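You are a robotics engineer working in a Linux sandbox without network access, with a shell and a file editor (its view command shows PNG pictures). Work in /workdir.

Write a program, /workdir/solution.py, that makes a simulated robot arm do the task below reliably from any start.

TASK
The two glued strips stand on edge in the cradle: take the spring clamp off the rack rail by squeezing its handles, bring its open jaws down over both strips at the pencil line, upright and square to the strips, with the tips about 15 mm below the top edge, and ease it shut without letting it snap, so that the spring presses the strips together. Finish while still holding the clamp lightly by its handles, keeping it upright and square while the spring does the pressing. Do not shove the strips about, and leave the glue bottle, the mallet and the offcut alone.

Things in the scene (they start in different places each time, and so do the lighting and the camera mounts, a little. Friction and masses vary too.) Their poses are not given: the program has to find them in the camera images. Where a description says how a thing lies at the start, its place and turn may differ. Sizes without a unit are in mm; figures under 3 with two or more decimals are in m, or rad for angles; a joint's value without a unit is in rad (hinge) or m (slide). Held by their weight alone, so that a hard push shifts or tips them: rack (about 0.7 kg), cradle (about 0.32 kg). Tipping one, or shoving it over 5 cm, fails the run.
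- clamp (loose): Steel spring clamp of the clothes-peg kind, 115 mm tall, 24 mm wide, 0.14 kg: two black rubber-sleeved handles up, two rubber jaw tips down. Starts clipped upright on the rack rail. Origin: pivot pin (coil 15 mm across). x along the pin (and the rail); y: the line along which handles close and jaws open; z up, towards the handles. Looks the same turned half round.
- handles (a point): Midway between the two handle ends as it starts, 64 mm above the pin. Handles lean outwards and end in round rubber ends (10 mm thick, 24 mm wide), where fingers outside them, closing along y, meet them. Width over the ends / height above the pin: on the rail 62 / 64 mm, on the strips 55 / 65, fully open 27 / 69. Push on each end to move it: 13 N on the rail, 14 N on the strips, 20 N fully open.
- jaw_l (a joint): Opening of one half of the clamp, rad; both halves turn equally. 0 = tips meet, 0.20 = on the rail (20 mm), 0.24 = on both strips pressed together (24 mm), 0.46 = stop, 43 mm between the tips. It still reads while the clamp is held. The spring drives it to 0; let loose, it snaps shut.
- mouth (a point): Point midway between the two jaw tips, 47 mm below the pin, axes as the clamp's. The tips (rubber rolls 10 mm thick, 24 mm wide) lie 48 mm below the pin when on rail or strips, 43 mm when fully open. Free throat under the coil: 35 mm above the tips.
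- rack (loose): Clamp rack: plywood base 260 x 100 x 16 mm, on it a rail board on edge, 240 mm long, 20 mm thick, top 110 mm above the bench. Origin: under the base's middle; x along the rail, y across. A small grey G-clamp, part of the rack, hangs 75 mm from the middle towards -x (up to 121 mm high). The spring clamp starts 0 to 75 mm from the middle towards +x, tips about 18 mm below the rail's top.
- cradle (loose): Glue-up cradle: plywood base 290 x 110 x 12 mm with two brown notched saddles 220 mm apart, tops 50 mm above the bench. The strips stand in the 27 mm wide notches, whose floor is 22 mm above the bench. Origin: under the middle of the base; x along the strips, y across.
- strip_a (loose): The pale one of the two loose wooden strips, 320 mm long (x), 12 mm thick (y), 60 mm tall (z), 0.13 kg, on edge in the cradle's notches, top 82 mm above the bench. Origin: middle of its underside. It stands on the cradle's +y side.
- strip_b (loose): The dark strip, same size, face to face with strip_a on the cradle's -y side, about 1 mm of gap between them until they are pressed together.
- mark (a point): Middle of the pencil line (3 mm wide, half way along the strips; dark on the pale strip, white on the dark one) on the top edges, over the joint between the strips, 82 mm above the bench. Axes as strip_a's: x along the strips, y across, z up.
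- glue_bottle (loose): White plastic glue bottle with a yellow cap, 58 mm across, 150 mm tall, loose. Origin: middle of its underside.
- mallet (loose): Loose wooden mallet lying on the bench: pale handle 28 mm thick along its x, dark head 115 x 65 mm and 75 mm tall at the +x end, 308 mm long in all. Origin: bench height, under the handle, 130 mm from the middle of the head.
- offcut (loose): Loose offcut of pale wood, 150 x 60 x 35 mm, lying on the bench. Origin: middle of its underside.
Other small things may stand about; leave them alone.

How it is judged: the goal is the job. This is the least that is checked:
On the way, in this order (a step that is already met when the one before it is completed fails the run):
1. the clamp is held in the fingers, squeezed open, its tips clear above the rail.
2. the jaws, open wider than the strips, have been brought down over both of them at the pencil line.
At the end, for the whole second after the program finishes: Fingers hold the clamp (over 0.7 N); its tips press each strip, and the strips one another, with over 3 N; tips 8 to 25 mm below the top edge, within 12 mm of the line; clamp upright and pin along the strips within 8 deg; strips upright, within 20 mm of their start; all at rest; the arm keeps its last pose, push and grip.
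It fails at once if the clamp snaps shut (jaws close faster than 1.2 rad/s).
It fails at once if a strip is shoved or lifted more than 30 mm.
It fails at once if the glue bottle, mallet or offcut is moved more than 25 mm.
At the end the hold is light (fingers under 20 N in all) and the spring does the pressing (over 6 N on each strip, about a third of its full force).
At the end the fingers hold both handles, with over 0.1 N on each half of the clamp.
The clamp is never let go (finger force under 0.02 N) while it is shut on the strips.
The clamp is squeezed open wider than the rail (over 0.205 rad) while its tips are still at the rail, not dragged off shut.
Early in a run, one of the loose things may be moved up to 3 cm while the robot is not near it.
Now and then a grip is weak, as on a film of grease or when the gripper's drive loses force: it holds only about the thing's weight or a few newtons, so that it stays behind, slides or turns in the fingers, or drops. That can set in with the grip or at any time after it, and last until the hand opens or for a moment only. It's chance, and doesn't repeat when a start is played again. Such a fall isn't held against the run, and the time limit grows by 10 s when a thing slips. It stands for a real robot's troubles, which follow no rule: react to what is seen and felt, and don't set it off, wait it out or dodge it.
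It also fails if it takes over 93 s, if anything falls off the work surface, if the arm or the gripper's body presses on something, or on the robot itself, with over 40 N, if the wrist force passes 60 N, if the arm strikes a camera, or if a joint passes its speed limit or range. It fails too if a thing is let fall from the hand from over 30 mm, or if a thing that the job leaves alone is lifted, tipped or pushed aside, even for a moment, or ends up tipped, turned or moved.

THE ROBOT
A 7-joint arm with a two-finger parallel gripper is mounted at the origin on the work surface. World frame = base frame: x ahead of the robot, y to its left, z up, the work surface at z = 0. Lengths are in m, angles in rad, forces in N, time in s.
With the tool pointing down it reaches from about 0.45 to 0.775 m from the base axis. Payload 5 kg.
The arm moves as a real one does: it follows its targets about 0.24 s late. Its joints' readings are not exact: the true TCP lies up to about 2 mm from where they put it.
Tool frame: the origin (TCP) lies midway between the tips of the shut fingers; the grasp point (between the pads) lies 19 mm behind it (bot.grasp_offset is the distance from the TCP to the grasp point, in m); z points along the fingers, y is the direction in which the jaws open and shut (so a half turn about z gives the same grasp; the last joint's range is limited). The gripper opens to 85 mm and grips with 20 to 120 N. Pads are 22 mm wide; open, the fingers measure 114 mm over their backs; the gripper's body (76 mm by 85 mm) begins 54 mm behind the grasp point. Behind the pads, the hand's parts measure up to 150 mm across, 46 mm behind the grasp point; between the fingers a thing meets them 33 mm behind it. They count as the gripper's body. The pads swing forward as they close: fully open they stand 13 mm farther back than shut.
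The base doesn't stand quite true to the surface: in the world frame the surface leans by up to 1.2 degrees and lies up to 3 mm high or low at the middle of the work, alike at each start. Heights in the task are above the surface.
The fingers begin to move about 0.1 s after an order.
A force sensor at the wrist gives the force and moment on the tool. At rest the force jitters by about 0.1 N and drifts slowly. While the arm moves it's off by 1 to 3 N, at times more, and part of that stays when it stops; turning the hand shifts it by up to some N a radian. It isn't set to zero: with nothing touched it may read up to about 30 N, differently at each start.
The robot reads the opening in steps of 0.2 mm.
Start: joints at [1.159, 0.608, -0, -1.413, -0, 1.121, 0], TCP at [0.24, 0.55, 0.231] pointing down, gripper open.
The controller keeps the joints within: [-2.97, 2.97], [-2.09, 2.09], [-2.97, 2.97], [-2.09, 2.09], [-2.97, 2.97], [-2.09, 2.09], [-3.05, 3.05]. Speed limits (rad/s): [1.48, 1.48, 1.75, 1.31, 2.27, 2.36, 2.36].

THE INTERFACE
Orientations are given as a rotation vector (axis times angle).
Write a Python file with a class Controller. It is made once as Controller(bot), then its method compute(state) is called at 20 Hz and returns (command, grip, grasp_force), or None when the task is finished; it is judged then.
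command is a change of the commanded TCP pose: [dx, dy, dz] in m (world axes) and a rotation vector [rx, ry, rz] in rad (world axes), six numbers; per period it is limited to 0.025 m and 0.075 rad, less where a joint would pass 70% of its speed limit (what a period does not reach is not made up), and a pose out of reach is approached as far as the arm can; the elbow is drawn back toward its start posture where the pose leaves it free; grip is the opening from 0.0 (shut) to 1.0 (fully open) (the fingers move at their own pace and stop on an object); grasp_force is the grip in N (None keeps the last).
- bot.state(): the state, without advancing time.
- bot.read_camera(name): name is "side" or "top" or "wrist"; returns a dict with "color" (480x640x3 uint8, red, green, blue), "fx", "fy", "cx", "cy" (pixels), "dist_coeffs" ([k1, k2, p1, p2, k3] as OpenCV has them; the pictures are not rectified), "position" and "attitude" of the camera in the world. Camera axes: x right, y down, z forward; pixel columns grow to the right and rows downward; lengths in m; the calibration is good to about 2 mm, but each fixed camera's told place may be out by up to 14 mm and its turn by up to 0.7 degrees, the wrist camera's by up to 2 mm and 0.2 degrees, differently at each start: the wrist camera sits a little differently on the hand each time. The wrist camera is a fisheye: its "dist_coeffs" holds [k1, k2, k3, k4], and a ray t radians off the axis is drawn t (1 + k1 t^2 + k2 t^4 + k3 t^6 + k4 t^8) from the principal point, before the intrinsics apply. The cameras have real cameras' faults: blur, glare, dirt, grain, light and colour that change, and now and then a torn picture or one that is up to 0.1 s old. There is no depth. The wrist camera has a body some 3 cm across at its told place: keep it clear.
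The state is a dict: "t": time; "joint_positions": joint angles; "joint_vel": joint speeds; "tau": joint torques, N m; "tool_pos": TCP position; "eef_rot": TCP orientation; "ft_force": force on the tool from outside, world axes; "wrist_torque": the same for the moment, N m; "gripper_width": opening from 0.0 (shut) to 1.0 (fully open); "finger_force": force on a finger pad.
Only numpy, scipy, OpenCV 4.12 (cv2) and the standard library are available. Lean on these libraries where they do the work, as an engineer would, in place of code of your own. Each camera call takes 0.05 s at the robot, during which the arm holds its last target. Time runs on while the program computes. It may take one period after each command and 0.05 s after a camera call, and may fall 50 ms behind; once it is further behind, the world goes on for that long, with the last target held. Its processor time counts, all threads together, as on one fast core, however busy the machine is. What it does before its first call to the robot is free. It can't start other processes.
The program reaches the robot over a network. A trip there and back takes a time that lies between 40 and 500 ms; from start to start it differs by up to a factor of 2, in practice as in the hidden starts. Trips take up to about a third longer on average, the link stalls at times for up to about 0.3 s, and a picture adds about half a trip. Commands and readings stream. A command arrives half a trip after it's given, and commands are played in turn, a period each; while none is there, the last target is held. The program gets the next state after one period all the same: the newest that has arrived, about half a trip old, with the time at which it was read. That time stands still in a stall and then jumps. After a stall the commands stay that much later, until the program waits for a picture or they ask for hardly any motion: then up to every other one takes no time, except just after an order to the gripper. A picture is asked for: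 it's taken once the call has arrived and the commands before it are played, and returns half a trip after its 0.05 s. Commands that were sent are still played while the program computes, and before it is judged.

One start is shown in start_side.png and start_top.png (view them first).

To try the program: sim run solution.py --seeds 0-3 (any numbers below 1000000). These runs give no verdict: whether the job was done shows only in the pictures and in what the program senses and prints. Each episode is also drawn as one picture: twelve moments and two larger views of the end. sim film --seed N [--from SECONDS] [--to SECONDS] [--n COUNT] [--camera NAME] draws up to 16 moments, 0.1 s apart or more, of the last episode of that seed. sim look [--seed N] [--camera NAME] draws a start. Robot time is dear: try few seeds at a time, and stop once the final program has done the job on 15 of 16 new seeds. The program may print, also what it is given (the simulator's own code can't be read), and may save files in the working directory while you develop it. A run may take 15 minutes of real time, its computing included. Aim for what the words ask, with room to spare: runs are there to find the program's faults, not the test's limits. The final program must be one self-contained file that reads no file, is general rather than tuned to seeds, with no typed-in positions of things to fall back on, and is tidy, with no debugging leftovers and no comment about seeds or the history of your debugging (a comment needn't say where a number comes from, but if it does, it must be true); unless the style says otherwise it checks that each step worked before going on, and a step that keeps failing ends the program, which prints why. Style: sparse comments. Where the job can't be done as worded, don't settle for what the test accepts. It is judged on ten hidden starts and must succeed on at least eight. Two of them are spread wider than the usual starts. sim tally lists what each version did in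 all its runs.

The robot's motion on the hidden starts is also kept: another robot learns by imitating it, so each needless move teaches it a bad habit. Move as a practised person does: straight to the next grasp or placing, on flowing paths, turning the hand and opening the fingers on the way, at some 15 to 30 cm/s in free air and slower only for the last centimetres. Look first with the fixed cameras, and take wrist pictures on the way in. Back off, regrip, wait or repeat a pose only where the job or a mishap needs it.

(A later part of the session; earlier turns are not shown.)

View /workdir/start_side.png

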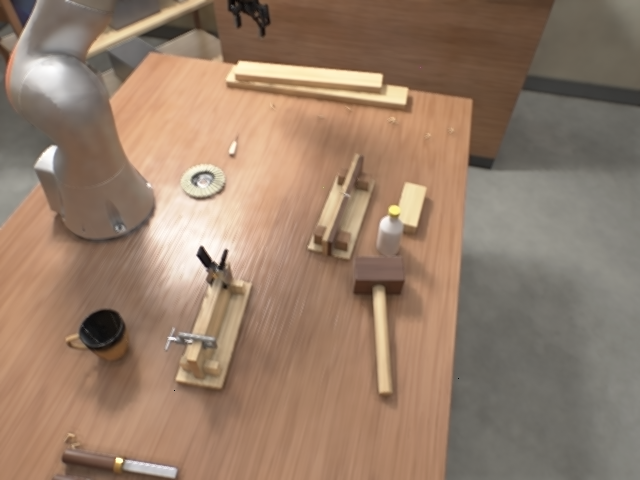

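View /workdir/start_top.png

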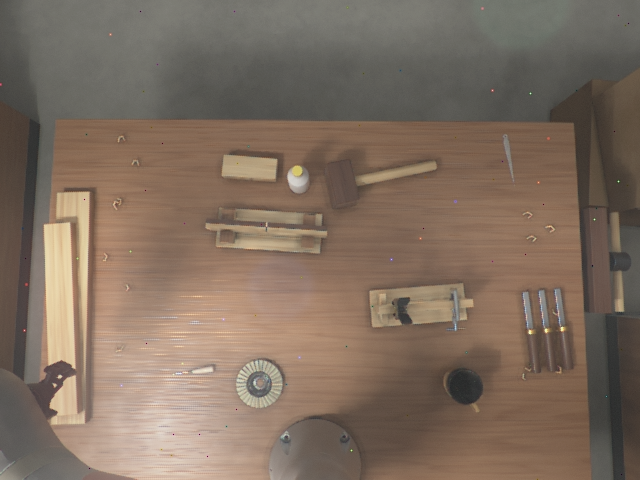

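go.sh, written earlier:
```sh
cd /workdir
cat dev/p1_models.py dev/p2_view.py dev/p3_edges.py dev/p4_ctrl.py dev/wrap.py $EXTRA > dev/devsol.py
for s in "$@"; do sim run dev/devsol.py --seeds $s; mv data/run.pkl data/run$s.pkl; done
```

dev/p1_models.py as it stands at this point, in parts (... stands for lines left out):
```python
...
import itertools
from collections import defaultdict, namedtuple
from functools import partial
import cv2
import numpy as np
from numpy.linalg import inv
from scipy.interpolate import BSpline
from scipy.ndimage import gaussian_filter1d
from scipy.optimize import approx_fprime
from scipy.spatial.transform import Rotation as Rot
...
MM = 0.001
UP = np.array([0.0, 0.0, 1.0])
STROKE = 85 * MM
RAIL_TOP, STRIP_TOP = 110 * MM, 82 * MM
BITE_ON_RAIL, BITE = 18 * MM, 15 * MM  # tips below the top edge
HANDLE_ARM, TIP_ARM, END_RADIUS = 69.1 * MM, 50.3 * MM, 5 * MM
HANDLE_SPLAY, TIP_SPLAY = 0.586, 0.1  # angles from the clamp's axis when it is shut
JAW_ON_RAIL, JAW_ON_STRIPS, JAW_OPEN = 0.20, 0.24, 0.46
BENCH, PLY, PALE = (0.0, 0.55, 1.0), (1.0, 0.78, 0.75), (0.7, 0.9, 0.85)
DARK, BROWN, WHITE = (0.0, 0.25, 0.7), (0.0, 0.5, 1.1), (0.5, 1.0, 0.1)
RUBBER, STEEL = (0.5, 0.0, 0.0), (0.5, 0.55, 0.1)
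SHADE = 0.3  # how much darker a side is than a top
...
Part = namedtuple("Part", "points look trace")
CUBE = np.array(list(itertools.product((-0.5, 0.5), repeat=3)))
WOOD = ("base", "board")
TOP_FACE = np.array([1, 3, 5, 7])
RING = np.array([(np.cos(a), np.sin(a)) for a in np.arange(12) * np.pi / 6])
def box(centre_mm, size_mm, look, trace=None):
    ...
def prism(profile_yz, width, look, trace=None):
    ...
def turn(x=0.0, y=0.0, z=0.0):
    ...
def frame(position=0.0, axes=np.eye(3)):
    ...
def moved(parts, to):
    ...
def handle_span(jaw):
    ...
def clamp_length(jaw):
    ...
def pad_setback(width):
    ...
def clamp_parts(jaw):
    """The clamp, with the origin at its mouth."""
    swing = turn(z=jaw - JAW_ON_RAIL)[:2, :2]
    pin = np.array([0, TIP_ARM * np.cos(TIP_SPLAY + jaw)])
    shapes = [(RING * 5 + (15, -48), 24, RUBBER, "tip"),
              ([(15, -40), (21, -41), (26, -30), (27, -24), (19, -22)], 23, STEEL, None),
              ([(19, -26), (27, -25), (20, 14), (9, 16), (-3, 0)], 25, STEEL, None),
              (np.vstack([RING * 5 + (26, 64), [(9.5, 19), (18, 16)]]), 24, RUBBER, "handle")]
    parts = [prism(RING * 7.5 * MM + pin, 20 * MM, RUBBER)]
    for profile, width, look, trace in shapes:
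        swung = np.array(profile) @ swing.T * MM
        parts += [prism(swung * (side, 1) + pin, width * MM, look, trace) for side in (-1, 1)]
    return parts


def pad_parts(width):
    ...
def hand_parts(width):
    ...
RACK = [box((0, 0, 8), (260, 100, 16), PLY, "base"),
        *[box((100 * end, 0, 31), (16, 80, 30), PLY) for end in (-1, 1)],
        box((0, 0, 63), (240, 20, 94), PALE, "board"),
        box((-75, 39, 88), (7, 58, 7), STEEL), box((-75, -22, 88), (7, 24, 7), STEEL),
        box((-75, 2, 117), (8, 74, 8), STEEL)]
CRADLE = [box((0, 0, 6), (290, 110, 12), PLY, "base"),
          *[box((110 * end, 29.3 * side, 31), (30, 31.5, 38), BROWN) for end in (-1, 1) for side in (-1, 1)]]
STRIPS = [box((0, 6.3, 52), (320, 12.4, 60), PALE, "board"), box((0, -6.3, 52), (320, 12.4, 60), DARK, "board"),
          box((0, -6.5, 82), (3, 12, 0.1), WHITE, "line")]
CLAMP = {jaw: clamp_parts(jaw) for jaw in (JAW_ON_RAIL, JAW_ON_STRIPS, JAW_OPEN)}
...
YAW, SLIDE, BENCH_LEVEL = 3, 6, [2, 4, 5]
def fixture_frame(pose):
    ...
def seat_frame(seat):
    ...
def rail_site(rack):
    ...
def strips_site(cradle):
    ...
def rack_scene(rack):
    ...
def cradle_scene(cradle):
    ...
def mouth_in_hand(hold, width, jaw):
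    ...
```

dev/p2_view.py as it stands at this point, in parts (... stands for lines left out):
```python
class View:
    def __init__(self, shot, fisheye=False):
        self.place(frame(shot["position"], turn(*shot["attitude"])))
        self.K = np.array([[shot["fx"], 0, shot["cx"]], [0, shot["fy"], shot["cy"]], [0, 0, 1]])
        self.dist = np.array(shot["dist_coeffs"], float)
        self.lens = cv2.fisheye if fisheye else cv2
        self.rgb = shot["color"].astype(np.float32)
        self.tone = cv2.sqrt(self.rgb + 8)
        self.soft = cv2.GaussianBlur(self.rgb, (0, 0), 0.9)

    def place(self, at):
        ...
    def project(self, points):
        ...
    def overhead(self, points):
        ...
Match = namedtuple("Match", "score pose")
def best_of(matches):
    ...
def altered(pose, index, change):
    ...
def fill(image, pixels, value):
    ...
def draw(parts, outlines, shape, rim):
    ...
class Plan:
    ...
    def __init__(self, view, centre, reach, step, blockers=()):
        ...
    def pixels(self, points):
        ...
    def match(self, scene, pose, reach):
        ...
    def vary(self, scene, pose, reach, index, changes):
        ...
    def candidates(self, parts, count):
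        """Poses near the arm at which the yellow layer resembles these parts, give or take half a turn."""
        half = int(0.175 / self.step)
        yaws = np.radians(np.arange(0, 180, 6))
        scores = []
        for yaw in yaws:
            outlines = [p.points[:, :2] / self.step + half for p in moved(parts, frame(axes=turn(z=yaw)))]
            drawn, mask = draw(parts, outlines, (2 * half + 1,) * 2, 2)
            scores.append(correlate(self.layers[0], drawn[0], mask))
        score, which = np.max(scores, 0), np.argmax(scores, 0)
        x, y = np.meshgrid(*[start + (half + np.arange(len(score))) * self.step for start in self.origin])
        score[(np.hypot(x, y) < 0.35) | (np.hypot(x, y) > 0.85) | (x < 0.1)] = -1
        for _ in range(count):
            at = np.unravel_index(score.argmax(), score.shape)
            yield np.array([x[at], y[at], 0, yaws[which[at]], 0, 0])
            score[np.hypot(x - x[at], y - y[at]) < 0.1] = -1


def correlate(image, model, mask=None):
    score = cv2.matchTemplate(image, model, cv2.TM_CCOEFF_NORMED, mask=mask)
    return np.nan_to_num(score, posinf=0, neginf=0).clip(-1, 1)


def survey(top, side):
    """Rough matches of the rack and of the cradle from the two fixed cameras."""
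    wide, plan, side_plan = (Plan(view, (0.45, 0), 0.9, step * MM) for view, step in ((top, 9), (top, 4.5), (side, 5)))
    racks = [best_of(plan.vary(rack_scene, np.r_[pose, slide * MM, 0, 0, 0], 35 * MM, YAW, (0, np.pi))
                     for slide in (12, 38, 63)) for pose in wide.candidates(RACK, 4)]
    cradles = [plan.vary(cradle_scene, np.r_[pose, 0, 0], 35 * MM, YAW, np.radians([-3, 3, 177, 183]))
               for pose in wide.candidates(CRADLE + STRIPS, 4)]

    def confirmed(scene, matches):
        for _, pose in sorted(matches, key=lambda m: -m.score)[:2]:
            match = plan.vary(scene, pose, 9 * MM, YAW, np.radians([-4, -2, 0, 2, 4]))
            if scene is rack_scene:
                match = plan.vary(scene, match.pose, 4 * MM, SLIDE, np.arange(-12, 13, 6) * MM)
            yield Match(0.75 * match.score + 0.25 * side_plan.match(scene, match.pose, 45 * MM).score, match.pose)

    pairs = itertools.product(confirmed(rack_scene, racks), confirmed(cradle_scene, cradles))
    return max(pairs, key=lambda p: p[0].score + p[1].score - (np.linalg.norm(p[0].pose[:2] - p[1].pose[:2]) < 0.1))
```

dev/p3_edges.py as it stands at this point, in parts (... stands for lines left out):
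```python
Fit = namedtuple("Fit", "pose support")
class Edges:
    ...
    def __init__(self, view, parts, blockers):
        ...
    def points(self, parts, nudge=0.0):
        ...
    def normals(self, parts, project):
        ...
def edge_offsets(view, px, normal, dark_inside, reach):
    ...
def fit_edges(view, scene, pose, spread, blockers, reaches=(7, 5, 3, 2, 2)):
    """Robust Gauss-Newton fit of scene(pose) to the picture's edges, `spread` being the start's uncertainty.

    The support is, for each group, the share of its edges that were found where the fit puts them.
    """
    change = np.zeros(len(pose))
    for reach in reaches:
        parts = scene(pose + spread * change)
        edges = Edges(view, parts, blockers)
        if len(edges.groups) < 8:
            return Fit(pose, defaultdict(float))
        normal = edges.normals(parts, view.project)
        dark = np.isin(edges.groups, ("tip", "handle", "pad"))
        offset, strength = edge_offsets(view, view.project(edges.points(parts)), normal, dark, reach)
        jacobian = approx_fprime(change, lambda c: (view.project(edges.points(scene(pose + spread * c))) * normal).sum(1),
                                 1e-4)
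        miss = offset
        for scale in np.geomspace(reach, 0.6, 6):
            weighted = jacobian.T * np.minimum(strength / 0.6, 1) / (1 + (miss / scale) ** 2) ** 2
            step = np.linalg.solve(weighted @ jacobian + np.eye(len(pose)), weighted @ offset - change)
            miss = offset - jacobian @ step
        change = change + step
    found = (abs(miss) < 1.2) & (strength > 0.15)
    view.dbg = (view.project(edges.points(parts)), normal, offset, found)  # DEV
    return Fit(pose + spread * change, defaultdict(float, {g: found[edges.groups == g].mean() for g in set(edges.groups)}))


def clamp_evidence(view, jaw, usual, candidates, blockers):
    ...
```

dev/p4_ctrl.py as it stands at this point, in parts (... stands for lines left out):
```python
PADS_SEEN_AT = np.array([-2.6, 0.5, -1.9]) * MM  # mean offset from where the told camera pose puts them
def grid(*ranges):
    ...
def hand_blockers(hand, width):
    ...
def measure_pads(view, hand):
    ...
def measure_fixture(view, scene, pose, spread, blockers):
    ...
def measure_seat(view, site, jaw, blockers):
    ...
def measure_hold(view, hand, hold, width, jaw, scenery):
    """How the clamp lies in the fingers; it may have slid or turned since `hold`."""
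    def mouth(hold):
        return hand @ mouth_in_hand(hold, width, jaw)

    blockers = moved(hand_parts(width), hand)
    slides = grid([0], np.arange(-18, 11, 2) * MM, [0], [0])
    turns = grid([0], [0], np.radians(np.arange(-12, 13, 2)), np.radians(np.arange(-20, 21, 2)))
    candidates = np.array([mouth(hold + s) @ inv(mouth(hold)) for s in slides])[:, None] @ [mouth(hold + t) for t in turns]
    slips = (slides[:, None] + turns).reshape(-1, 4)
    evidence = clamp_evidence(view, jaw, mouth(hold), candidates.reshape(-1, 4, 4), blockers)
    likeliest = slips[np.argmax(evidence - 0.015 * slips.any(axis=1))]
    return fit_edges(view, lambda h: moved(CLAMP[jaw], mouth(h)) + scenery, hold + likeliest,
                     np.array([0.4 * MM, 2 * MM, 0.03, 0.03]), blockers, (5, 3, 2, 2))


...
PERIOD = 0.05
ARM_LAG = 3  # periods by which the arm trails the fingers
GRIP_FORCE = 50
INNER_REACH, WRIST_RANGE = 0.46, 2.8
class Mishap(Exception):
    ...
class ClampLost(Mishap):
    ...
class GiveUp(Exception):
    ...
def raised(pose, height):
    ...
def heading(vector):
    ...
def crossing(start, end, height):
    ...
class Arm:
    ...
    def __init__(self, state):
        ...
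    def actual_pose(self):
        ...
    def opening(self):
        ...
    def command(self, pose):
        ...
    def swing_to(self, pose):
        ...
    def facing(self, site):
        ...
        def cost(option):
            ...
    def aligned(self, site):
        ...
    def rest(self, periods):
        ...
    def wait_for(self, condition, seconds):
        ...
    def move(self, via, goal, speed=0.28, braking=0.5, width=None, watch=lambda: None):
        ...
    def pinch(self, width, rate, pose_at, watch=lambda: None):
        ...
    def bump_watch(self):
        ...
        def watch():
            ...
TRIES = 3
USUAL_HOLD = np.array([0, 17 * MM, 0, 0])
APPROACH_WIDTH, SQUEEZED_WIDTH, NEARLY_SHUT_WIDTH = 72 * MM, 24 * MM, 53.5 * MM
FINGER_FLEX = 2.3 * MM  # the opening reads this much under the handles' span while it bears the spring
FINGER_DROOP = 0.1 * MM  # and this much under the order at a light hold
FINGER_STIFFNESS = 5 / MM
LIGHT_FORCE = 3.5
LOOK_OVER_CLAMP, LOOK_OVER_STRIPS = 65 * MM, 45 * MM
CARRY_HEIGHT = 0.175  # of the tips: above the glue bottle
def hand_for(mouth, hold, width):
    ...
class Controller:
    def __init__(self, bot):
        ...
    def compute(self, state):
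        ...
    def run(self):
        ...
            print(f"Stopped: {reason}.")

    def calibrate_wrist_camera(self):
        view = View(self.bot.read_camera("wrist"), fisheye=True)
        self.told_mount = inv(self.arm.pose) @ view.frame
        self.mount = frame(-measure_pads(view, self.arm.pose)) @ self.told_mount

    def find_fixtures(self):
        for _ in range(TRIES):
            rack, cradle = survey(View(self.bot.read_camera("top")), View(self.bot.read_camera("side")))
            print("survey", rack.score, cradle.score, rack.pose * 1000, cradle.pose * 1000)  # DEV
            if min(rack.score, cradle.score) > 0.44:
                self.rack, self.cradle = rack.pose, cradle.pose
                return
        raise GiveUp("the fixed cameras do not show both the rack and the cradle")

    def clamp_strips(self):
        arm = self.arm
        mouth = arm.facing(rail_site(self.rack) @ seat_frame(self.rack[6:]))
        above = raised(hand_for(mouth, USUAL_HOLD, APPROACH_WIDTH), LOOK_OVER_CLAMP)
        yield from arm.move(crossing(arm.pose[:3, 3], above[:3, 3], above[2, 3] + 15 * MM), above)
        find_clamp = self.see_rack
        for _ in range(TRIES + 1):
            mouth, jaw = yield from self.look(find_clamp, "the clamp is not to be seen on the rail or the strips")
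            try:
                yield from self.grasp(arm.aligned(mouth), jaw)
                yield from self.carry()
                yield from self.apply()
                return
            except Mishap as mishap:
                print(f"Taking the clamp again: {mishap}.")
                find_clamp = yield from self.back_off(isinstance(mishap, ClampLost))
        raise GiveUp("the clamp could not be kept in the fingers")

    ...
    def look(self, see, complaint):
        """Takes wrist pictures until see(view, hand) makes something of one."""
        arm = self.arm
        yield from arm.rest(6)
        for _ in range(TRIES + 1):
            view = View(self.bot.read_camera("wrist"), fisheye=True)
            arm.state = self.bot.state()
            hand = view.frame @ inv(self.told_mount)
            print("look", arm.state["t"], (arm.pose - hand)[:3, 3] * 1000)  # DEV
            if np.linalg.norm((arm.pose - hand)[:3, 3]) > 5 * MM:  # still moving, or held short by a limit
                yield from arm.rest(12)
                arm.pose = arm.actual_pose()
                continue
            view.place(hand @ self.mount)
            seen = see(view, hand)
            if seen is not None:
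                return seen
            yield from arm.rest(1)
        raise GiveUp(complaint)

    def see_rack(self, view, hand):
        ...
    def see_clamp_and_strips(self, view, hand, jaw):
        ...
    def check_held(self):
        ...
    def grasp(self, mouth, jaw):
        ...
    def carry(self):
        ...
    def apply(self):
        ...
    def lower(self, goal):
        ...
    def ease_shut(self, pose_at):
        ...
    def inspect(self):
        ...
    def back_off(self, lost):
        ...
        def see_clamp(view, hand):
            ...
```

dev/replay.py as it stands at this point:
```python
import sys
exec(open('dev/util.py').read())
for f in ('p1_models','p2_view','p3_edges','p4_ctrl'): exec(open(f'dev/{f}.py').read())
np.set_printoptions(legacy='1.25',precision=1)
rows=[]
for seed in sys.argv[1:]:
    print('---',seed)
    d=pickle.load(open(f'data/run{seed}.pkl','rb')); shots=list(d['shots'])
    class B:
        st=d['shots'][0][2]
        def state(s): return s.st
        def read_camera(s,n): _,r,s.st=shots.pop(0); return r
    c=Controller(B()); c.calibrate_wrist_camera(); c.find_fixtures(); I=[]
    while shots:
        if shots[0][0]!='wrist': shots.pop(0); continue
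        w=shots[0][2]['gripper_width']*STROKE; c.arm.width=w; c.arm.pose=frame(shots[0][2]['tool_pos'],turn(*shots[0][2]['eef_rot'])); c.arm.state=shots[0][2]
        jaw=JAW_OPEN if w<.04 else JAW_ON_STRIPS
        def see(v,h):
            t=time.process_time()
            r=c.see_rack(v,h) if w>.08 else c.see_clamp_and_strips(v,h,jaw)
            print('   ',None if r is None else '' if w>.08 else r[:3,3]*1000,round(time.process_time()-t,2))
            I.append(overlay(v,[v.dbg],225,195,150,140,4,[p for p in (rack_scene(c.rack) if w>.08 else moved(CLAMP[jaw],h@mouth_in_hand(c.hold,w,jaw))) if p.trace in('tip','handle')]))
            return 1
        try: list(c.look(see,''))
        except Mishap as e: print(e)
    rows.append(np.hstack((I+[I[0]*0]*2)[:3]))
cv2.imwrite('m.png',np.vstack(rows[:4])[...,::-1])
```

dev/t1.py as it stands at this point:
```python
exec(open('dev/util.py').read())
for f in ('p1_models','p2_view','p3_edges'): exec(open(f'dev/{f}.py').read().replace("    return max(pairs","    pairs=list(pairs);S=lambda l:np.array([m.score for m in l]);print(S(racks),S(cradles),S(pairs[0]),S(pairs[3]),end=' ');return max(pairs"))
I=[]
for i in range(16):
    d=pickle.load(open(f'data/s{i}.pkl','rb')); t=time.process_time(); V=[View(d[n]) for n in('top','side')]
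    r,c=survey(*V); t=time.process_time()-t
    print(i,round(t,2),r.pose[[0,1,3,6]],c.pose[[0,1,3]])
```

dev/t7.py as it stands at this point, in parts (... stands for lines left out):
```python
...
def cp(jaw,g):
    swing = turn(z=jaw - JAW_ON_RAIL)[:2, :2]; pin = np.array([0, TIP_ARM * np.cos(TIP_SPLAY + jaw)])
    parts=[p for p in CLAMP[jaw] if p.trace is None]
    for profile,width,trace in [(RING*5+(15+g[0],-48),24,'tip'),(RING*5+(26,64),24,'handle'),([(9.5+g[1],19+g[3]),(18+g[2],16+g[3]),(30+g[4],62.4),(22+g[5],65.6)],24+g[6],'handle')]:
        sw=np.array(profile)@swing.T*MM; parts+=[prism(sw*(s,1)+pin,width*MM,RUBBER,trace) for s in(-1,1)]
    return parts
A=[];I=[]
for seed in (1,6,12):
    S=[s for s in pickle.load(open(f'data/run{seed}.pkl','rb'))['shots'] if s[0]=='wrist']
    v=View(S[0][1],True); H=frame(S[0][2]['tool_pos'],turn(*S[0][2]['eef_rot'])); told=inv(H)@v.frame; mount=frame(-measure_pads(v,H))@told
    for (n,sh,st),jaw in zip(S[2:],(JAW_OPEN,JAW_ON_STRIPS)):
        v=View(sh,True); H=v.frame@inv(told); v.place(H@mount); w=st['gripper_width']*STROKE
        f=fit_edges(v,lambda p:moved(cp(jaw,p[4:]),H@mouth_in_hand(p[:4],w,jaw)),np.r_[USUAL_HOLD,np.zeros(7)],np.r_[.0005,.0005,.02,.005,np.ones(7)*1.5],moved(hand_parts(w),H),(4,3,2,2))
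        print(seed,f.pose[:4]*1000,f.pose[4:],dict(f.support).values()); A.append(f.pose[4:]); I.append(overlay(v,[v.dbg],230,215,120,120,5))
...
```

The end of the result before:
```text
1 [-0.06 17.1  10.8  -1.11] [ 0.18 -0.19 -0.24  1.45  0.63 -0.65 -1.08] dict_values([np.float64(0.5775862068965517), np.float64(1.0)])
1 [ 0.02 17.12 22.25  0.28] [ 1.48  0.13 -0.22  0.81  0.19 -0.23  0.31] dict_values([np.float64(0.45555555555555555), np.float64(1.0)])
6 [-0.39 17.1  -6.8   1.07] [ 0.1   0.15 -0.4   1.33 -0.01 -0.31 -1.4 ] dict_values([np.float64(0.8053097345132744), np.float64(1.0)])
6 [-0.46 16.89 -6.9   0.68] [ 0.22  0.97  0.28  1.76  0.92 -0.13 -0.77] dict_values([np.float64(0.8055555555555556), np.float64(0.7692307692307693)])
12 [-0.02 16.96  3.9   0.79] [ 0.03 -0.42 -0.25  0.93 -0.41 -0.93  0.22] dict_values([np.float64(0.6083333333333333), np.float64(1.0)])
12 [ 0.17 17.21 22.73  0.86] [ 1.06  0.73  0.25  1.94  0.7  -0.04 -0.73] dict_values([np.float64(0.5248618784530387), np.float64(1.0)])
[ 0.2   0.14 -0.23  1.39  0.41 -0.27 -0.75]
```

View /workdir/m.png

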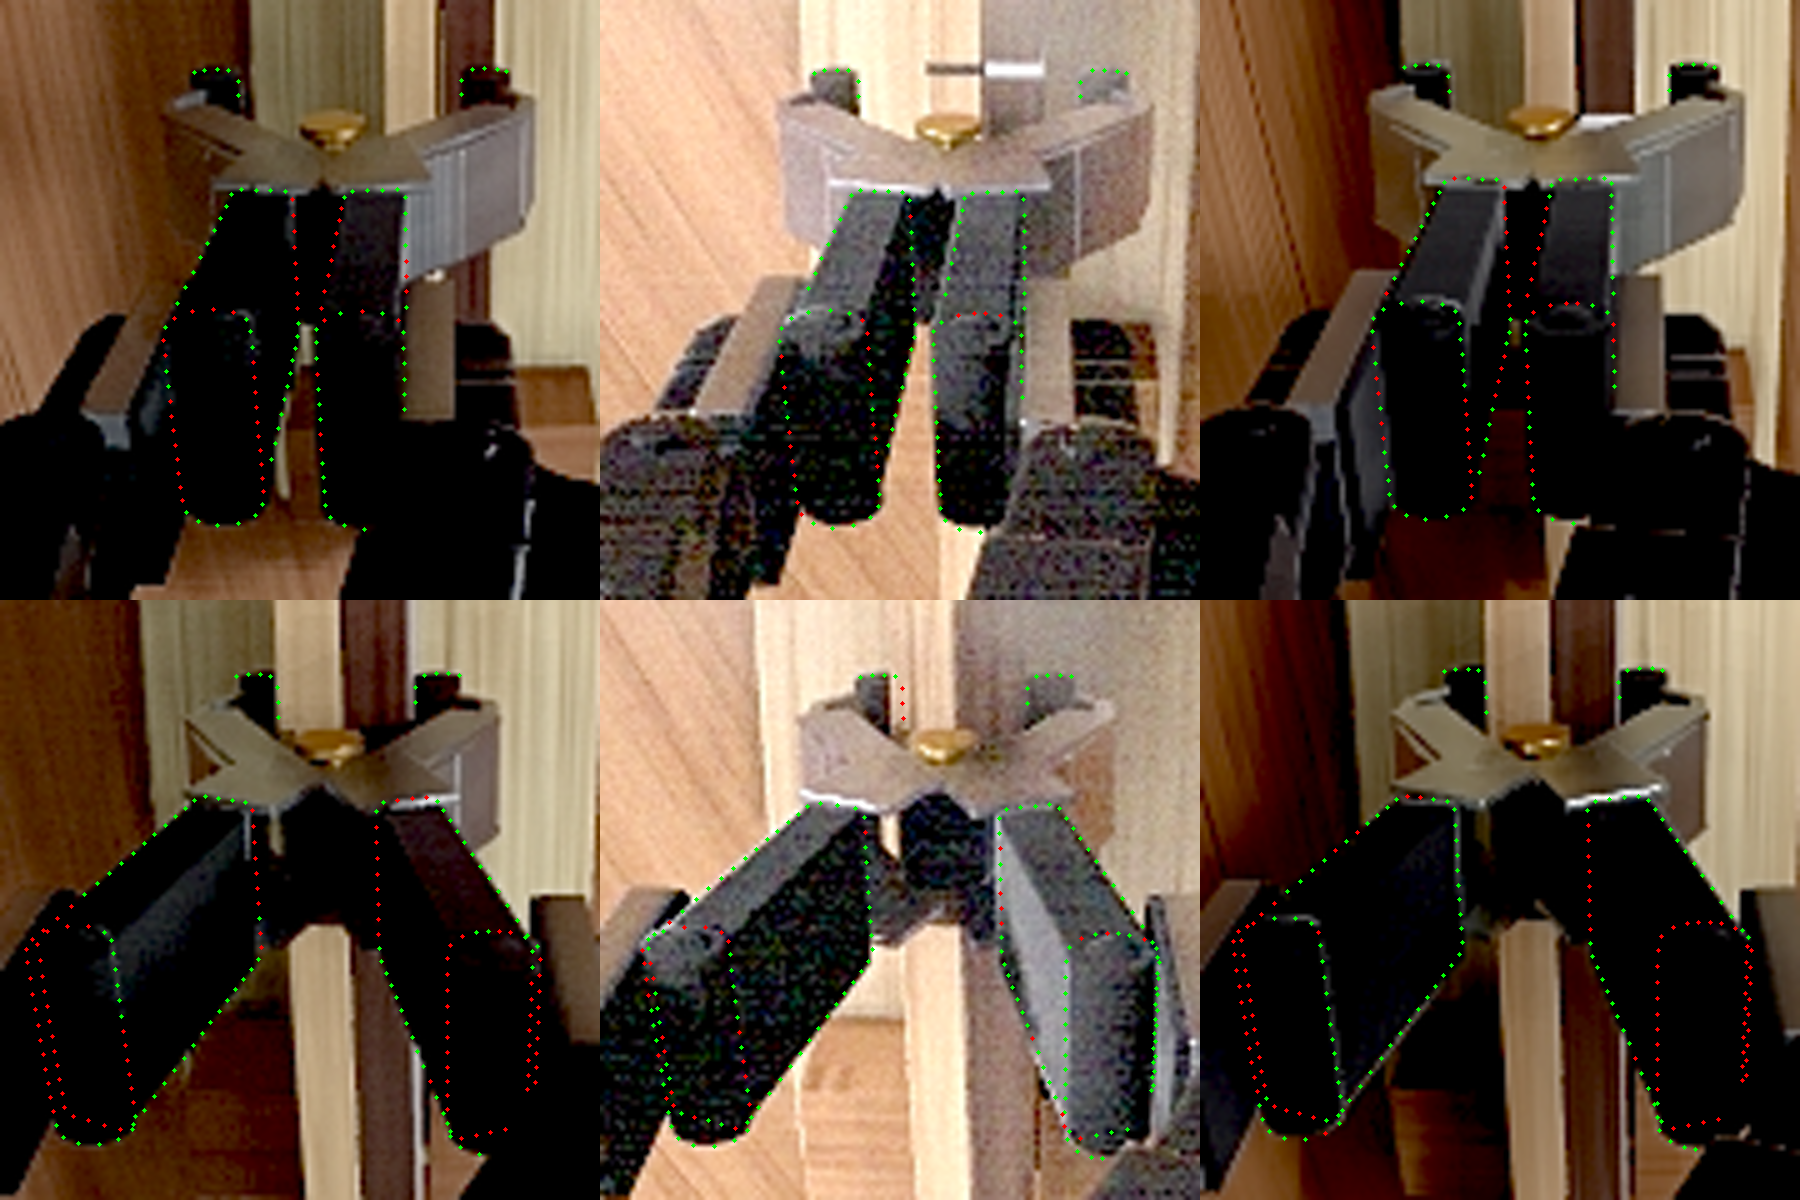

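```bash
cd /workdir; cat > dev/ed.py <<'E'
def rep(f,a,b):
    p=f'/workdir/dev/{f}.py'; s=open(p).read(); assert a in s,a; open(p,'w').write(s.replace(a,b))
E
python3 - <<'E'
exec(open('/workdir/dev/ed.py').read())
rep('p1_models','[(9.5, 19), (18, 16)]','[(10.5, 21.5), (18.5, 18.5)]')
rep('p2_view','''        self.soft =''','''        slope = cv2.Sobel(self.tone[100:300, 200:440], -1, 0, 1, scale=1 / 8)
        self.faint = max(0.15, 2.2 * np.median(np.linalg.norm(slope, axis=2)))  # weaker edges may be grain
        self.soft =''')
rep('p3_edges','strength > 0.15','strength > view.faint')
rep('p3_edges','np.minimum(strength / 0.6, 1)','np.clip(strength / view.faint - 0.6, 0, 2) / 2')
rep('p4_ctrl','evidence - 0.015 * slips.any(axis=1)','evidence - 0.015 * slips.any(axis=1) - 0.03 * (slips[:, 1] > 0)')
rep('p4_ctrl','yield from arm.rest(6)','yield from arm.rest(8)')
rep('replay',"round(time.process_time()-t,2))","round(time.process_time()-t,2),v.faint)")
E
python3 dev/replay.py 1 6 12 | grep -v -E "^look|^survey"; bash dev/go.sh 20 21 22 23 | grep -v -E "^1 run|drawn"
```

```text
--- 1
rack [ 594.2 -218.1   -2.3 1929.3   -7.   -16.9   30.3    0.3   -8.7    4.3] {'base': 1.0, 'tip': 1.0, 'board': 0.98, 'handle': 0.89}
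     0.24 0.31508514
hold [-0.1 17.3 10.6 -2.8] cradle [ 609.8  288.2   -5.4 1451.7   -7.6  -21.     0.3    0.5] {'handle': 0.6, 'tip': 1.0, 'base': 1.0, 'board': 0.99}
    [15.  17.1 50.5] 0.18 0.20148276
hold [-0.2 17.  26.  -0.5] cradle [ 609.9  288.5   -7.1 1452.6   -7.   -22.3    0.7    0.7] {'handle': 0.65, 'tip': 1.0, 'base': 1.0, 'board': 0.91}
    [-1.8  0.8 -2.3] 0.14 0.22059792
--- 6
rack [ 425.7  320.1   -7.7 1469.6   -5.5  -19.9   15.4    0.3    0.1    1.6] {'base': 1.0, 'tip': 1.0, 'board': 0.93, 'handle': 0.89}
     0.11 0.3173781
hold [-0.2 17.2 -7.3  5.3] cradle [ 636.2 -229.9   -2.2 1051.3   -6.   -23.1    0.     0.4] {'handle': 0.8, 'tip': 1.0, 'base': 1.0, 'board': 0.86, 'line': 1.0}
    [-6.7  1.1 41.5] 0.2 0.47487304
hold [-0.4 16.5  3.7  4.8] cradle [ 636.4 -229.6   -2.7 1051.7   -8.3  -24.9    0.8    0.7] {'handle': 0.75, 'tip': 1.0, 'base': 1.0, 'board': 0.86}
    [-1.4  0.  -0.3] 0.14 0.4900183
--- 12
rack [ 434.3 -194.5   -4.5 1313.2   -7.8  -22.    68.     0.    -1.3    2.4] {'base': 0.98, 'tip': 1.0, 'board': 0.71, 'handle': 0.93}
     0.11 0.20682718
hold [-0.1 16.1  2.8  2.1] cradle [ 559.7  310.7   -6.7 1420.5   -7.7  -24.2    0.2    0.2] {'handle': 0.51, 'tip': 1.0, 'base': 1.0, 'board': 0.95, 'line': 1.0}
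    [ 7.4  1.7 47.8] 0.15 0.15993911
hold [-0.1 16.4 30.   1.6] cradle [ 559.7  310.8   -7.7 1419.9   -7.   -25.     0.5    0.3] {'handle': 0.62, 'tip': 1.0, 'base': 1.0, 'board': 0.92}
    [-0.3  1.3  0.4] 0.14 0.15
seed 20: ran (18.58 s, 1.23 s of it while the program computed)
  peaks (forces smoothed over 0.04 s; joint_speed as a share of its limit): {'wrist_N': 3.5, 'joint_speed': 0.4}
  printed:
    survey 0.7741422653198242 0.6452720016241074 [ 445.67 -220.67    0.   1605.7     0.      0.      0.      0.      0.      0.  ] [ 486.    261.35    0.   2181.66    0.      0.      0.      0.  ]
    look 6.3583 [-0.08 -0.85 -0.06]
    rack [ 450.86 -207.83   -5.21 1587.51   -9.8   -19.34   -0.23    0.18   -1.67    2.01] {'handle': 0.94, 'tip': 1.0, 'base': 1.0, 'board': 0.94}
    look 12.3583 [ 0.06  0.16 -0.7 ]
    hold [-0.18 16.11 -2.81 -1.71] cradle [ 490.53  274.1    -7.85 2180.06   -7.98  -22.19    0.05    0.39] {'tip': 1.0, 'handle': 0.65, 'line': 1.0, 'base': 1.0, 'board': 0.93}
    look 16.9833 [ 0.02  0.01 -0.  ]
    hold [-0.16 16.44 31.42 -3.04] cradle [ 490.18  274.53   -9.21 2181.42   -7.72  -23.16    0.57    0.49] {'tip': 1.0, 'handle': 0.66, 'base': 1.0, 'board': 0.95}
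    Done: tips 13.5 mm below the edge and 0.9 mm from the line, 1.0 deg askew, 2.9 N a finger at 56.3 mm.
seed 21: ran (16.26 s, 1.32 s of it while the program computed)
  peaks (forces smoothed over 0.04 s; joint_speed as a share of its limit): {'wrist_N': 3.26, 'joint_speed': 0.33}
  printed:
    survey 0.6870994418859482 0.7776026129722595 [ 580.67  243.35    0.   1256.64    0.      0.     12.      0.      0.      0.  ] [ 490.33 -126.35    0.    890.12    0.      0.      0.      0.  ]
    look 4.7917 [ 0.6  -0.53 -0.09]
    rack [ 572.25  232.04   -5.3  1241.38   -6.07  -26.31   13.32    0.23    1.97    0.15] {'base': 1.0, 'handle': 0.81, 'tip': 1.0, 'board': 0.9}
    look 10.3 [ 0.02 -0.12 -0.71]
    hold [-0.09 17.06 -3.3   0.26] cradle [ 482.58 -140.67   -6.99  895.55   -7.4   -27.68    0.35    0.2 ] {'handle': 0.68, 'tip': 1.0, 'base': 1.0, 'board': 0.85}
    look 14.6917 [ 0.01 -0.01 -0.01]
    hold [-0.24 16.92 -5.63 -1.51] cradle [ 482.41 -140.58   -7.59  896.01   -8.72  -29.61    0.83    0.48] {'handle': 0.66, 'tip': 1.0, 'base': 1.0, 'board': 0.91}
    Done: tips 14.7 mm below the edge and 0.4 mm from the line, 0.1 deg askew, 3.2 N a finger at 56.3 mm.
seed 22: ran (18.31 s, 1.22 s of it while the program computed)
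  peaks (forces smoothed over 0.04 s; joint_speed as a share of its limit): {'wrist_N': 3.1, 'joint_speed': 0.37}
  printed:
    survey 0.7692932188510895 0.7209516167640686 [ 567.35  -58.68    0.   1675.52    0.      0.     12.      0.      0.      0.  ] [ 558.    324.35    0.   2321.29    0.      0.      0.      0.  ]
    look 6.2833 [ 0.39 -0.73 -0.06]
    rack [ 576.2   -54.23   -3.77 1694.22   -5.36  -21.18    6.84    0.36    2.      0.19] {'board': 0.96, 'handle': 0.94, 'base': 1.0, 'tip': 1.0}
    look 11.9083 [ 0.04  0.15 -0.68]
    hold [-0.21 17.12 -3.59 -1.4 ] cradle [ 562.2   327.64   -7.62 2312.49   -3.9   -22.33   -0.46    0.18] {'handle': 0.71, 'tip': 1.0, 'board': 0.98, 'line': 1.0, 'base': 1.0}
    look 16.6917 [ 0.02  0.02 -0.  ]
    hold [-0.27 17.01  7.74 -1.48] cradle [ 561.86  327.88   -8.99 2313.72   -3.62  -23.3     0.54    0.25] {'handle': 0.59, 'tip': 1.0, 'board': 0.92, 'base': 1.0}
    Done: tips 13.9 mm below the edge and 1.5 mm from the line, 0.4 deg askew, 2.5 N a finger at 56.5 mm.
seed 23: ran (17.28 s, 1.89 s of it while the program computed)
  peaks (forces smoothed over 0.04 s; joint_speed as a share of its limit): {'wrist_N': 3.25, 'joint_speed': 0.35}
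  printed:
    survey 0.3757955729961395 0.7681226283311844 [ 490.67   90.35    0.   4363.32    0.      0.     75.      0.      0.      0.  ] [ 495.   -220.67    0.   1658.06    0.      0.      0.      0.  ]
    survey 0.638195738196373 0.7698025554418564 [ 513.35  158.71    0.   1256.64    0.      0.     50.      0.      0.      0.  ] [ 495.   -220.67    0.   1658.06    0.      0.      0.      0.  ]
    look 5.75 [ 0.5  -0.61 -0.1 ]
    rack [ 516.86  164.93   -4.29 1258.29   -7.91  -22.41   50.18    0.24   -1.04    2.56] {'base': 1.0, 'handle': 0.98, 'board': 0.74, 'tip': 1.0}
    look 11.6583 [ 0.03 -0.15 -0.72]
    hold [-0.17 16.54 -2.3   1.39] cradle [ 500.22 -213.03   -3.9  1669.91   -7.8   -23.75    0.25    0.17] {'handle': 0.81, 'tip': 1.0, 'base': 1.0, 'board': 0.97, 'line': 0.9}
    look 15.7583 [ 0.02  0.01 -0.01]
    hold [-0.59 15.54  1.42 -1.43] cradle [ 500.13 -212.73   -4.42 1670.15   -7.96  -24.96    0.33    0.32] {'handle': 0.8, 'tip': 1.0, 'base': 1.0, 'board': 0.96}
    Done: tips 15.6 mm below the edge and 0.5 mm from the line, 0.2 deg askew, 3.3 N a finger at 56.3 mm.
```

```bash
cd /workdir; python3 -c "
import cv2,numpy as np,pickle
S=[s[1]['color'] for s in pickle.load(open('data/run23.pkl','rb'))['shots']]
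cv2.imwrite('m.png',np.vstack([np.hstack(S[1:3]),np.hstack(S[3:5])])[...,::-1])"; sim film --seed 23 --from 6 --to 16 --n 12 --camera side
```

View /workdir/m.png

```text
picture: /workdir/pics/part_0_23.png
```

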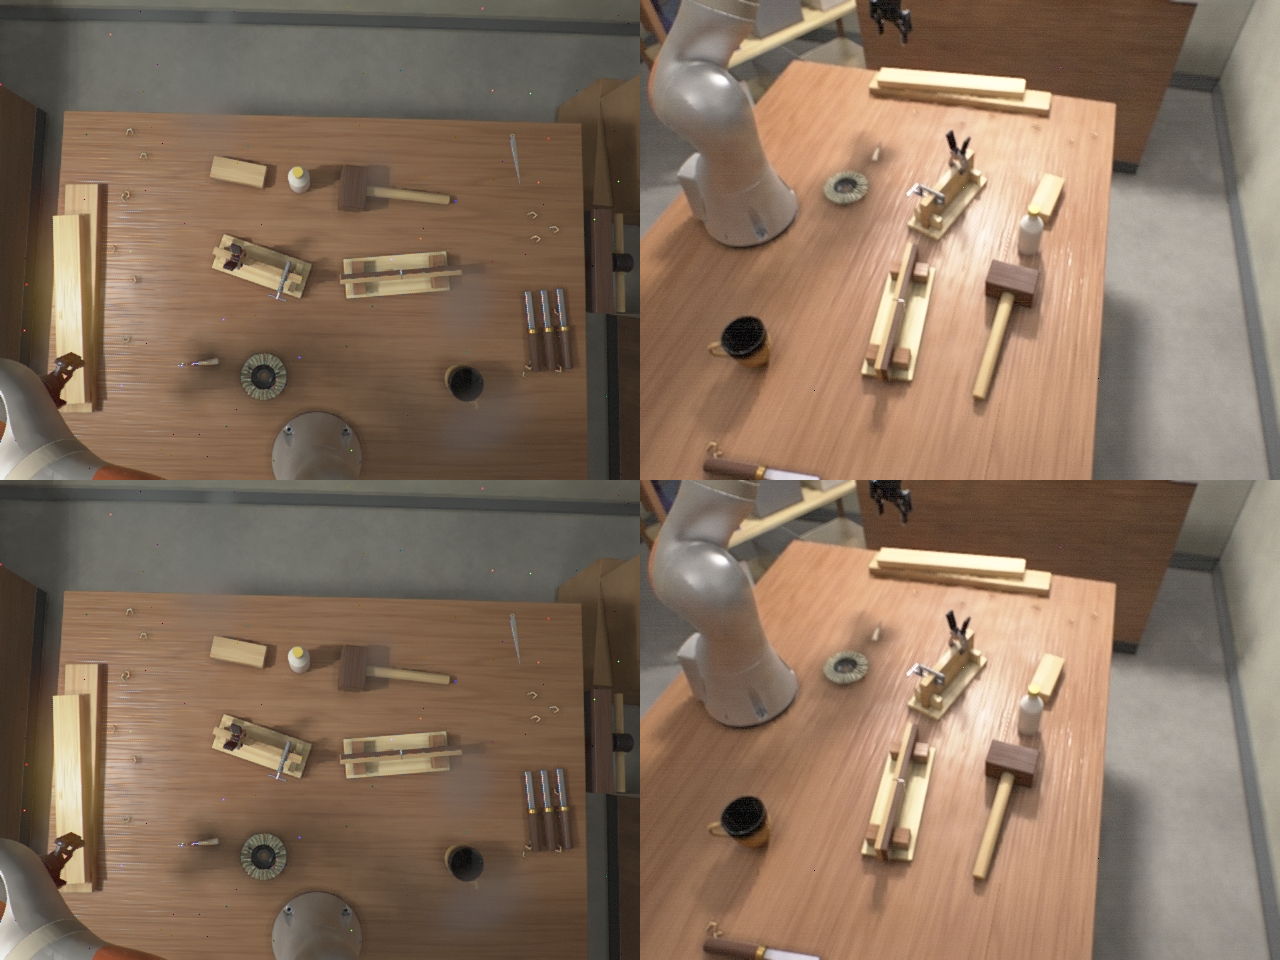

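```bash
cd /workdir; mkdir -p data/look; for s in $(seq 100 169); do for c in top side; do f=$(sim look --seed $s --camera $c | awk '{print $2}'); mv $f data/look/${c}_$s.png; done; done
cat > dev/t8.py <<'E'
import sys
exec(open('dev/util.py').read())
src=''.join(open(f'dev/{f}.py').read() for f in ('p1_models','p2_view'))
src=src.replace("    return max(pairs","    global DBG; DBG=racks,cradles\n    return max(pairs")
for a,b in zip(sys.argv[1::2],sys.argv[2::2]):
    assert a in src; src=src.replace(a,b)
exec(src)
D=[pickle.load(open(f'data/s{i}.pkl','rb')) for i in range(16)]
cal={n:{k:np.mean([d[n][k] for d in D],0) for k in D[0][n] if k!='color'} for n in('top','side')}
T=[(i,d['top'],d['side']) for i,d in enumerate(D)]
S=pickle.load(open('data/run23.pkl','rb'))['shots']; T.append((23,S[1][1],S[2][1]))
for s in range(100,170): T.append((s,*[dict(cal[n],color=cv2.imread(f'data/look/{n}_{s}.png')[...,::-1]) for n in('top','side')]))
def f(t):
    t0=time.process_time(); r,c=survey(View(t[1]),View(t[2])); return t[0],r,c,[np.array([m.score for m in l]) for l in DBG],time.process_time()-t0
from multiprocessing import Pool
R=Pool(4).map(f,T)
for s,r,c,g,t in R:
    if min(r.score,c.score)<.52 or g[0].argmax() or g[1].argmax() or max(r.pose[3],c.pose[3])>3: print(s,round(r.score,2),round(c.score,2),r.pose[[0,1,3,6]],c.pose[[0,1,3]],*g)
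print(np.mean([r[4] for r in R]))
for k in (1,2): P=np.array([[*r[k].pose[[0,1,3]],np.hypot(*r[k].pose[:2])] for r in R]); print(P.min(0),P.max(0),[R[i][0] for i in (*P.argmin(0),*P.argmax(0))])
E
python3 dev/t8.py; echo; python3 dev/t8.py "candidates(RACK," "candidates(RACK[:1]," "* 2, 2)" "* 2, 3)" "0.175 /" "0.185 /" "35 * MM, YAW" "50 * MM, YAW"
```

```text
6 0.5 0.74 [0.42 0.32 1.5  0.01] [ 0.63 -0.23  1.06] [0.62 0.31 0.11 0.32] [0.68 0.29 0.28 0.28]
11 0.65 0.76 [0.44 0.23 1.19 0.04] [ 0.53 -0.22  0.86] [0.4  0.66 0.37 0.35] [0.74 0.35 0.38 0.21]
23 0.38 0.77 [0.49 0.09 4.36 0.07] [ 0.5  -0.22  1.66] [0.33 0.41 0.35 0.15] [0.73 0.45 0.35 0.28]
132 0.71 0.64 [ 0.59 -0.27  1.92  0.01] [0.57 0.33 1.62] [0.32 0.72 0.23 0.42] [0.72 0.29 0.28 0.32]
156 0.65 0.63 [ 0.51 -0.28  1.26  0.03] [0.42 0.25 1.59] [0.41 0.64 0.38 0.27] [0.56 0.32 0.31 0.22]
158 0.71 0.49 [ 0.57 -0.25  1.68  0.06] [0.66 0.23 2.01] [0.71 0.26 0.39 0.27] [0.49 0.27 0.32 0.27]
167 0.53 0.74 [0.53 0.35 1.29 0.02] [ 0.42 -0.21  1.59] [0.38 0.36 0.38 0.54] [0.73 0.32 0.25 0.25]
168 0.49 0.69 [0.41 0.14 1.82 0.07] [ 0.47 -0.24  1.9 ] [0.59 0.44 0.35 0.33] [0.69 0.28 0.39 0.38]
0.6654489758505747
[ 0.38 -0.37  1.15  0.43] [0.68 0.38 4.36 0.71] [149, 115, 0, 113, 122, 15, 23, 114]
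[ 0.38 -0.4   0.86  0.44] [0.68 0.33 2.15 0.71] [135, 119, 11, 152, 128, 7, 110, 149]

6 0.5 0.74 [0.42 0.32 1.5  0.01] [ 0.63 -0.23  1.06] [0.61 0.33 0.12 0.21] [0.68 0.29 0.28 0.28]
11 0.64 0.76 [0.44 0.23 1.19 0.04] [ 0.53 -0.22  0.86] [0.4  0.36 0.66 0.44] [0.74 0.35 0.38 0.21]
23 0.62 0.77 [0.51 0.16 1.26 0.05] [ 0.5  -0.22  1.66] [0.4  0.63 0.38 0.3 ] [0.73 0.45 0.35 0.24]
158 0.71 0.49 [ 0.57 -0.25  1.68  0.06] [0.66 0.23 2.01] [0.71 0.26 0.39 0.24] [0.49 0.39 0.34 0.27]
167 0.53 0.74 [0.53 0.35 1.29 0.02] [ 0.42 -0.21  1.59] [0.41 0.36 0.55 0.35] [0.73 0.31 0.25 0.36]
168 0.49 0.69 [0.41 0.14 1.82 0.07] [ 0.47 -0.24  1.9 ] [0.35 0.59 0.46 0.19] [0.69 0.28 0.38 0.43]
0.6642908883563219
[ 0.39 -0.37  1.15  0.43] [0.68 0.38 1.99 0.71] [149, 115, 0, 113, 122, 15, 135, 114]
[ 0.38 -0.4   0.86  0.44] [0.68 0.33 2.15 0.71] [135, 119, 11, 152, 128, 7, 110, 149]
```

```bash
cd /workdir; python3 - <<'E'
exec(open('/workdir/dev/ed.py').read())
rep('p2_view',"35 * MM, YAW","50 * MM, YAW"); rep('p2_view',"0.175 /","0.195 /")
E
for v in "RACK, 3" "RACK, 4" "RACK[:1], 4"; do set -- $v; echo $v; python3 dev/t8.py "candidates(RACK," "candidates($1" "* 2, 2)" "* 2, $2)" | head -n -2; done
echo blur; python3 dev/t8.py "* 2, 2)" "* 2, 4)" "correlate(self.layers[0], drawn[0], mask)" "correlate(self.layers[0]-.3*self.layers[2], drawn[0]-.7*drawn[2], mask)" "candidates(RACK," "candidates(RACK[:1]," | head -n -2
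```

```text
RACK, 3
6 0.5 0.74 [0.42 0.32 1.5  0.01] [ 0.63 -0.23  1.06] [0.62 0.31 0.4  0.12] [0.68 0.29 0.28 0.28]
11 0.64 0.76 [0.44 0.23 1.19 0.04] [ 0.53 -0.22  0.86] [0.37 0.4  0.66 0.33] [0.74 0.35 0.21 0.38]
23 0.62 0.77 [0.51 0.16 1.26 0.05] [ 0.5  -0.22  1.66] [0.4  0.63 0.35 0.38] [0.73 0.45 0.35 0.22]
158 0.71 0.49 [ 0.57 -0.25  1.68  0.06] [0.66 0.23 2.01] [0.71 0.26 0.39 0.28] [0.49 0.39 0.34 0.27]
167 0.53 0.74 [0.53 0.35 1.29 0.02] [ 0.42 -0.21  1.59] [0.41 0.36 0.55 0.39] [0.73 0.31 0.36 0.25]
168 0.49 0.69 [0.41 0.14 1.82 0.07] [ 0.47 -0.24  1.9 ] [0.46 0.59 0.35 0.19] [0.69 0.28 0.38 0.43]
0.6102524697241379
RACK, 4
6 0.5 0.74 [0.42 0.32 1.5  0.01] [ 0.63 -0.23  1.06] [0.61 0.31 0.11 0.39] [0.68 0.29 0.28 0.28]
11 0.64 0.76 [0.44 0.23 1.19 0.04] [ 0.53 -0.22  0.86] [0.38 0.4  0.66 0.33] [0.74 0.23 0.21 0.35]
23 0.62 0.77 [0.51 0.16 1.26 0.05] [ 0.5  -0.22  1.66] [0.35 0.63 0.4  0.38] [0.73 0.45 0.35 0.21]
158 0.71 0.49 [ 0.57 -0.25  1.68  0.06] [0.66 0.23 2.01] [0.71 0.26 0.39 0.28] [0.49 0.39 0.34 0.27]
167 0.53 0.74 [0.53 0.35 1.29 0.02] [ 0.42 -0.21  1.59] [0.41 0.35 0.55 0.39] [0.73 0.31 0.34 0.23]
168 0.49 0.69 [0.41 0.14 1.82 0.07] [ 0.47 -0.24  1.9 ] [0.46 0.59 0.35 0.19] [0.69 0.28 0.4  0.43]
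0.611716962597701
RACK[:1], 4
6 0.5 0.74 [0.42 0.32 1.5  0.01] [ 0.63 -0.23  1.06] [0.61 0.33 0.11 0.21] [0.68 0.29 0.28 0.28]
11 0.32 0.76 [0.62 0.07 4.68 0.07] [ 0.53 -0.22  0.86] [0.4  0.38 0.33 0.38] [0.74 0.23 0.21 0.35]
23 0.62 0.77 [0.51 0.16 1.26 0.05] [ 0.5  -0.22  1.66] [0.35 0.63 0.3  0.35] [0.73 0.45 0.35 0.21]
158 0.71 0.49 [ 0.57 -0.25  1.68  0.06] [0.66 0.23 2.01] [0.71 0.26 0.4  0.24] [0.49 0.39 0.34 0.27]
167 0.53 0.74 [0.53 0.35 1.29 0.02] [ 0.42 -0.21  1.59] [0.41 0.35 0.55 0.35] [0.73 0.31 0.34 0.23]
168 0.49 0.69 [0.41 0.14 1.82 0.07] [ 0.47 -0.24  1.9 ] [0.46 0.34 0.59 0.19] [0.69 0.28 0.4  0.43]
0.624774293367816
blur
6 0.5 0.74 [0.42 0.32 1.5  0.01] [ 0.63 -0.23  1.06] [0.61 0.32 0.11 0.31] [0.68 0.29 0.28 0.28]
158 0.71 0.49 [ 0.57 -0.25  1.68  0.06] [0.66 0.23 2.01] [0.72 0.26 0.27 0.41] [0.49 0.4  0.29 0.2 ]
167 0.53 0.74 [0.53 0.35 1.29 0.02] [ 0.42 -0.21  1.59] [0.41 0.55 0.35 0.25] [0.73 0.31 0.28 0.23]
168 0.49 0.69 [0.41 0.14 1.82 0.07] [ 0.47 -0.24  1.9 ] [0.59 0.46 0.34 0.29] [0.69 0.4  0.27 0.39]
0.6339104988850575
```

```bash
cd /workdir; python3 - <<'E'
exec(open('/workdir/dev/ed.py').read())
rep('p2_view',"* 2, 2)","* 2, 4)"); rep('p2_view',"candidates(RACK, 4)","candidates(RACK[:1], count)"); rep('p2_view',"STRIPS, 4)","STRIPS, count)")
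rep('p2_view',"correlate(self.layers[0], drawn[0], mask)","correlate(self.layers[0] - 0.3 * self.layers[2], drawn[0] - 0.7 * drawn[2], mask)")
rep('p2_view',"at which the yellow layer resembles these parts","at which the colours resemble these parts")
rep('p2_view','''def survey(top, side):
    """Rough matches of the rack and of the cradle from the two fixed cameras."""
    wide, plan, side_plan = (Plan(view, (0.45, 0), 0.9, step * MM) for view, step in ((top, 9), (top, 4.5), (side, 5)))''','''def survey(view, other_view, count):
    """Rough matches of the rack and the cradle, out of `count` candidates each; the other view has a vote."""
    wide, plan, other = (Plan(v, (0.45, 0), 0.9, step * MM) for v, step in ((view, 9), (view, 4.5), (other_view, 5)))''')
rep('p2_view','side_plan.match','other.match')
s=open('/workdir/dev/p4_ctrl.py').read()
a=s.index('    def find_fixtures'); b=s.index('    def clamp_strips')
s=s[:a]+'''    def find_fixtures(self):
        results = []
        for cameras, count in ((("top", "side"), 4), (("side", "top"), 8), (("top", "side"), 12)):
            results.append(survey(*(View(self.bot.read_camera(name)) for name in cameras), count))
            rack, cradle = (best_of(matches) for matches in zip(*results))
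            print("survey", rack.score, cradle.score, rack.pose * 1000, cradle.pose * 1000)  # DEV
            if min(rack.score, cradle.score) > 0.47:
                break
        if min(rack.score, cradle.score) < 0.36:
            raise GiveUp("the fixed cameras do not show both the rack and the cradle")
        self.rack, self.cradle = rack.pose, cradle.pose

'''+s[b:]
open('/workdir/dev/p4_ctrl.py','w').write(s)
E
cat > dev/t9.py <<'E'
import sys,io,contextlib
exec(open('dev/util.py').read())
for f in ('p1_models','p2_view','p3_edges','p4_ctrl'): exec(open(f'dev/{f}.py').read())
def f(seed):
    rng=np.random.default_rng(seed); out=[]
    S=[s for s in pickle.load(open(f'data/run{seed}.pkl','rb'))['shots']]; shots=list(S)
    class B:
        st=S[0][2]
        def state(s): return s.st
        def read_camera(s,n): _,r,s.st=shots.pop(0); return r
    with contextlib.redirect_stdout(io.StringIO()):
        c=Controller(B()); c.calibrate_wrist_camera(); c.find_fixtures()
        W=[s for s in S if s[0]=='wrist'][1:3]
        for k,(n,sh,st) in enumerate(W):
            v=View(sh,True); h=v.frame@inv(c.told_mount); v.place(h@c.mount); c.arm.state=st; c.arm.width=st['gripper_width']*STROKE
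            name=('rack','cradle')[k]; see=(c.see_rack,partial(c.see_clamp_and_strips,jaw=JAW_OPEN))[k]
            see(v,h); true=getattr(c,name).copy(); E=[]
            for t in range(12):
                a=rng.uniform(0,6.3); p=true.copy(); p[:2]+=.055*np.r_[np.cos(a),np.sin(a)]; p[3]+=rng.uniform(-.25,.25); p[7:]=0
                if k==0: p[BENCH_LEVEL]=0; p[6]+=rng.uniform(-.012,.012) if t%2 else rng.choice([-.03,.03])
                setattr(c,name,p); c.hold=USUAL_HOLD; r=see(v,h); q=getattr(c,name)
                g=(lambda p:rail_site(p)@seat_frame(p[6:])) if k==0 else strips_site
                E.append(-1 if r is None else np.linalg.norm((g(q)-g(true))[:3,3])*1000)
            setattr(c,name,true); c.cradle[BENCH_LEVEL]=c.rack[BENCH_LEVEL]; out.append(np.round(E,1))
    return seed,*out
from multiprocessing import Pool
for r in Pool(4).map(f,map(int,sys.argv[1:])): print(*r)
E
python3 dev/t9.py 1 6 12 20 21 22 23
```

```text
1 [0.3 0.1 0.3 0.1 0.2 0.1 0.2 0.1 0.3 0.  0.3 0.2] [0.5 0.5 0.4 0.5 0.5 0.4 0.5 0.5 0.5 0.4 0.5 0.4]
6 [-1.   0.1  0.5  0.1  0.4  0.1  0.5  0.1  0.4  0.   0.5  0. ] [ 0.4 -1.   0.5  0.5  0.4  0.4  0.4  0.3  0.4  0.5  0.5  0.4]
12 [ 0.3  0.  -1.   0.2  0.1  0.1  2.3  0.1  0.3  0.1  2.4  0.1] [57.4 67.9 67.7  0.6  0.3  0.7  0.7  0.6  0.3  0.7  0.7  0.6]
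20 [0.5 0.  0.3 0.  0.5 0.  0.1 0.  0.3 0.1 0.5 0.1] [ 0.2  0.3  0.2  0.3  0.2  0.2  0.2 -1.   0.3  0.3  0.3  0.2]
21 [0.1 0.1 0.6 0.1 0.6 0.2 0.2 0.1 0.5 0.2 0.2 0.2] [0.2 0.2 0.2 0.1 0.3 0.3 0.3 0.3 0.3 0.2 0.2 0.2]
22 [0.6 0.2 0.4 0.1 0.6 0.1 0.7 0.1 0.5 0.2 0.5 0.1] [0.7 0.4 0.3 0.6 0.5 0.5 0.5 0.4 0.6 0.3 0.6 0.4]
23 [0.5 0.  0.4 0.1 0.4 0.1 0.6 0.  0.4 0.1 0.2 0. ] [  0.    0.1   0.1   0.1 157.6   0.1   0.1   0.1   0.    0.    0.1   0. ]
```

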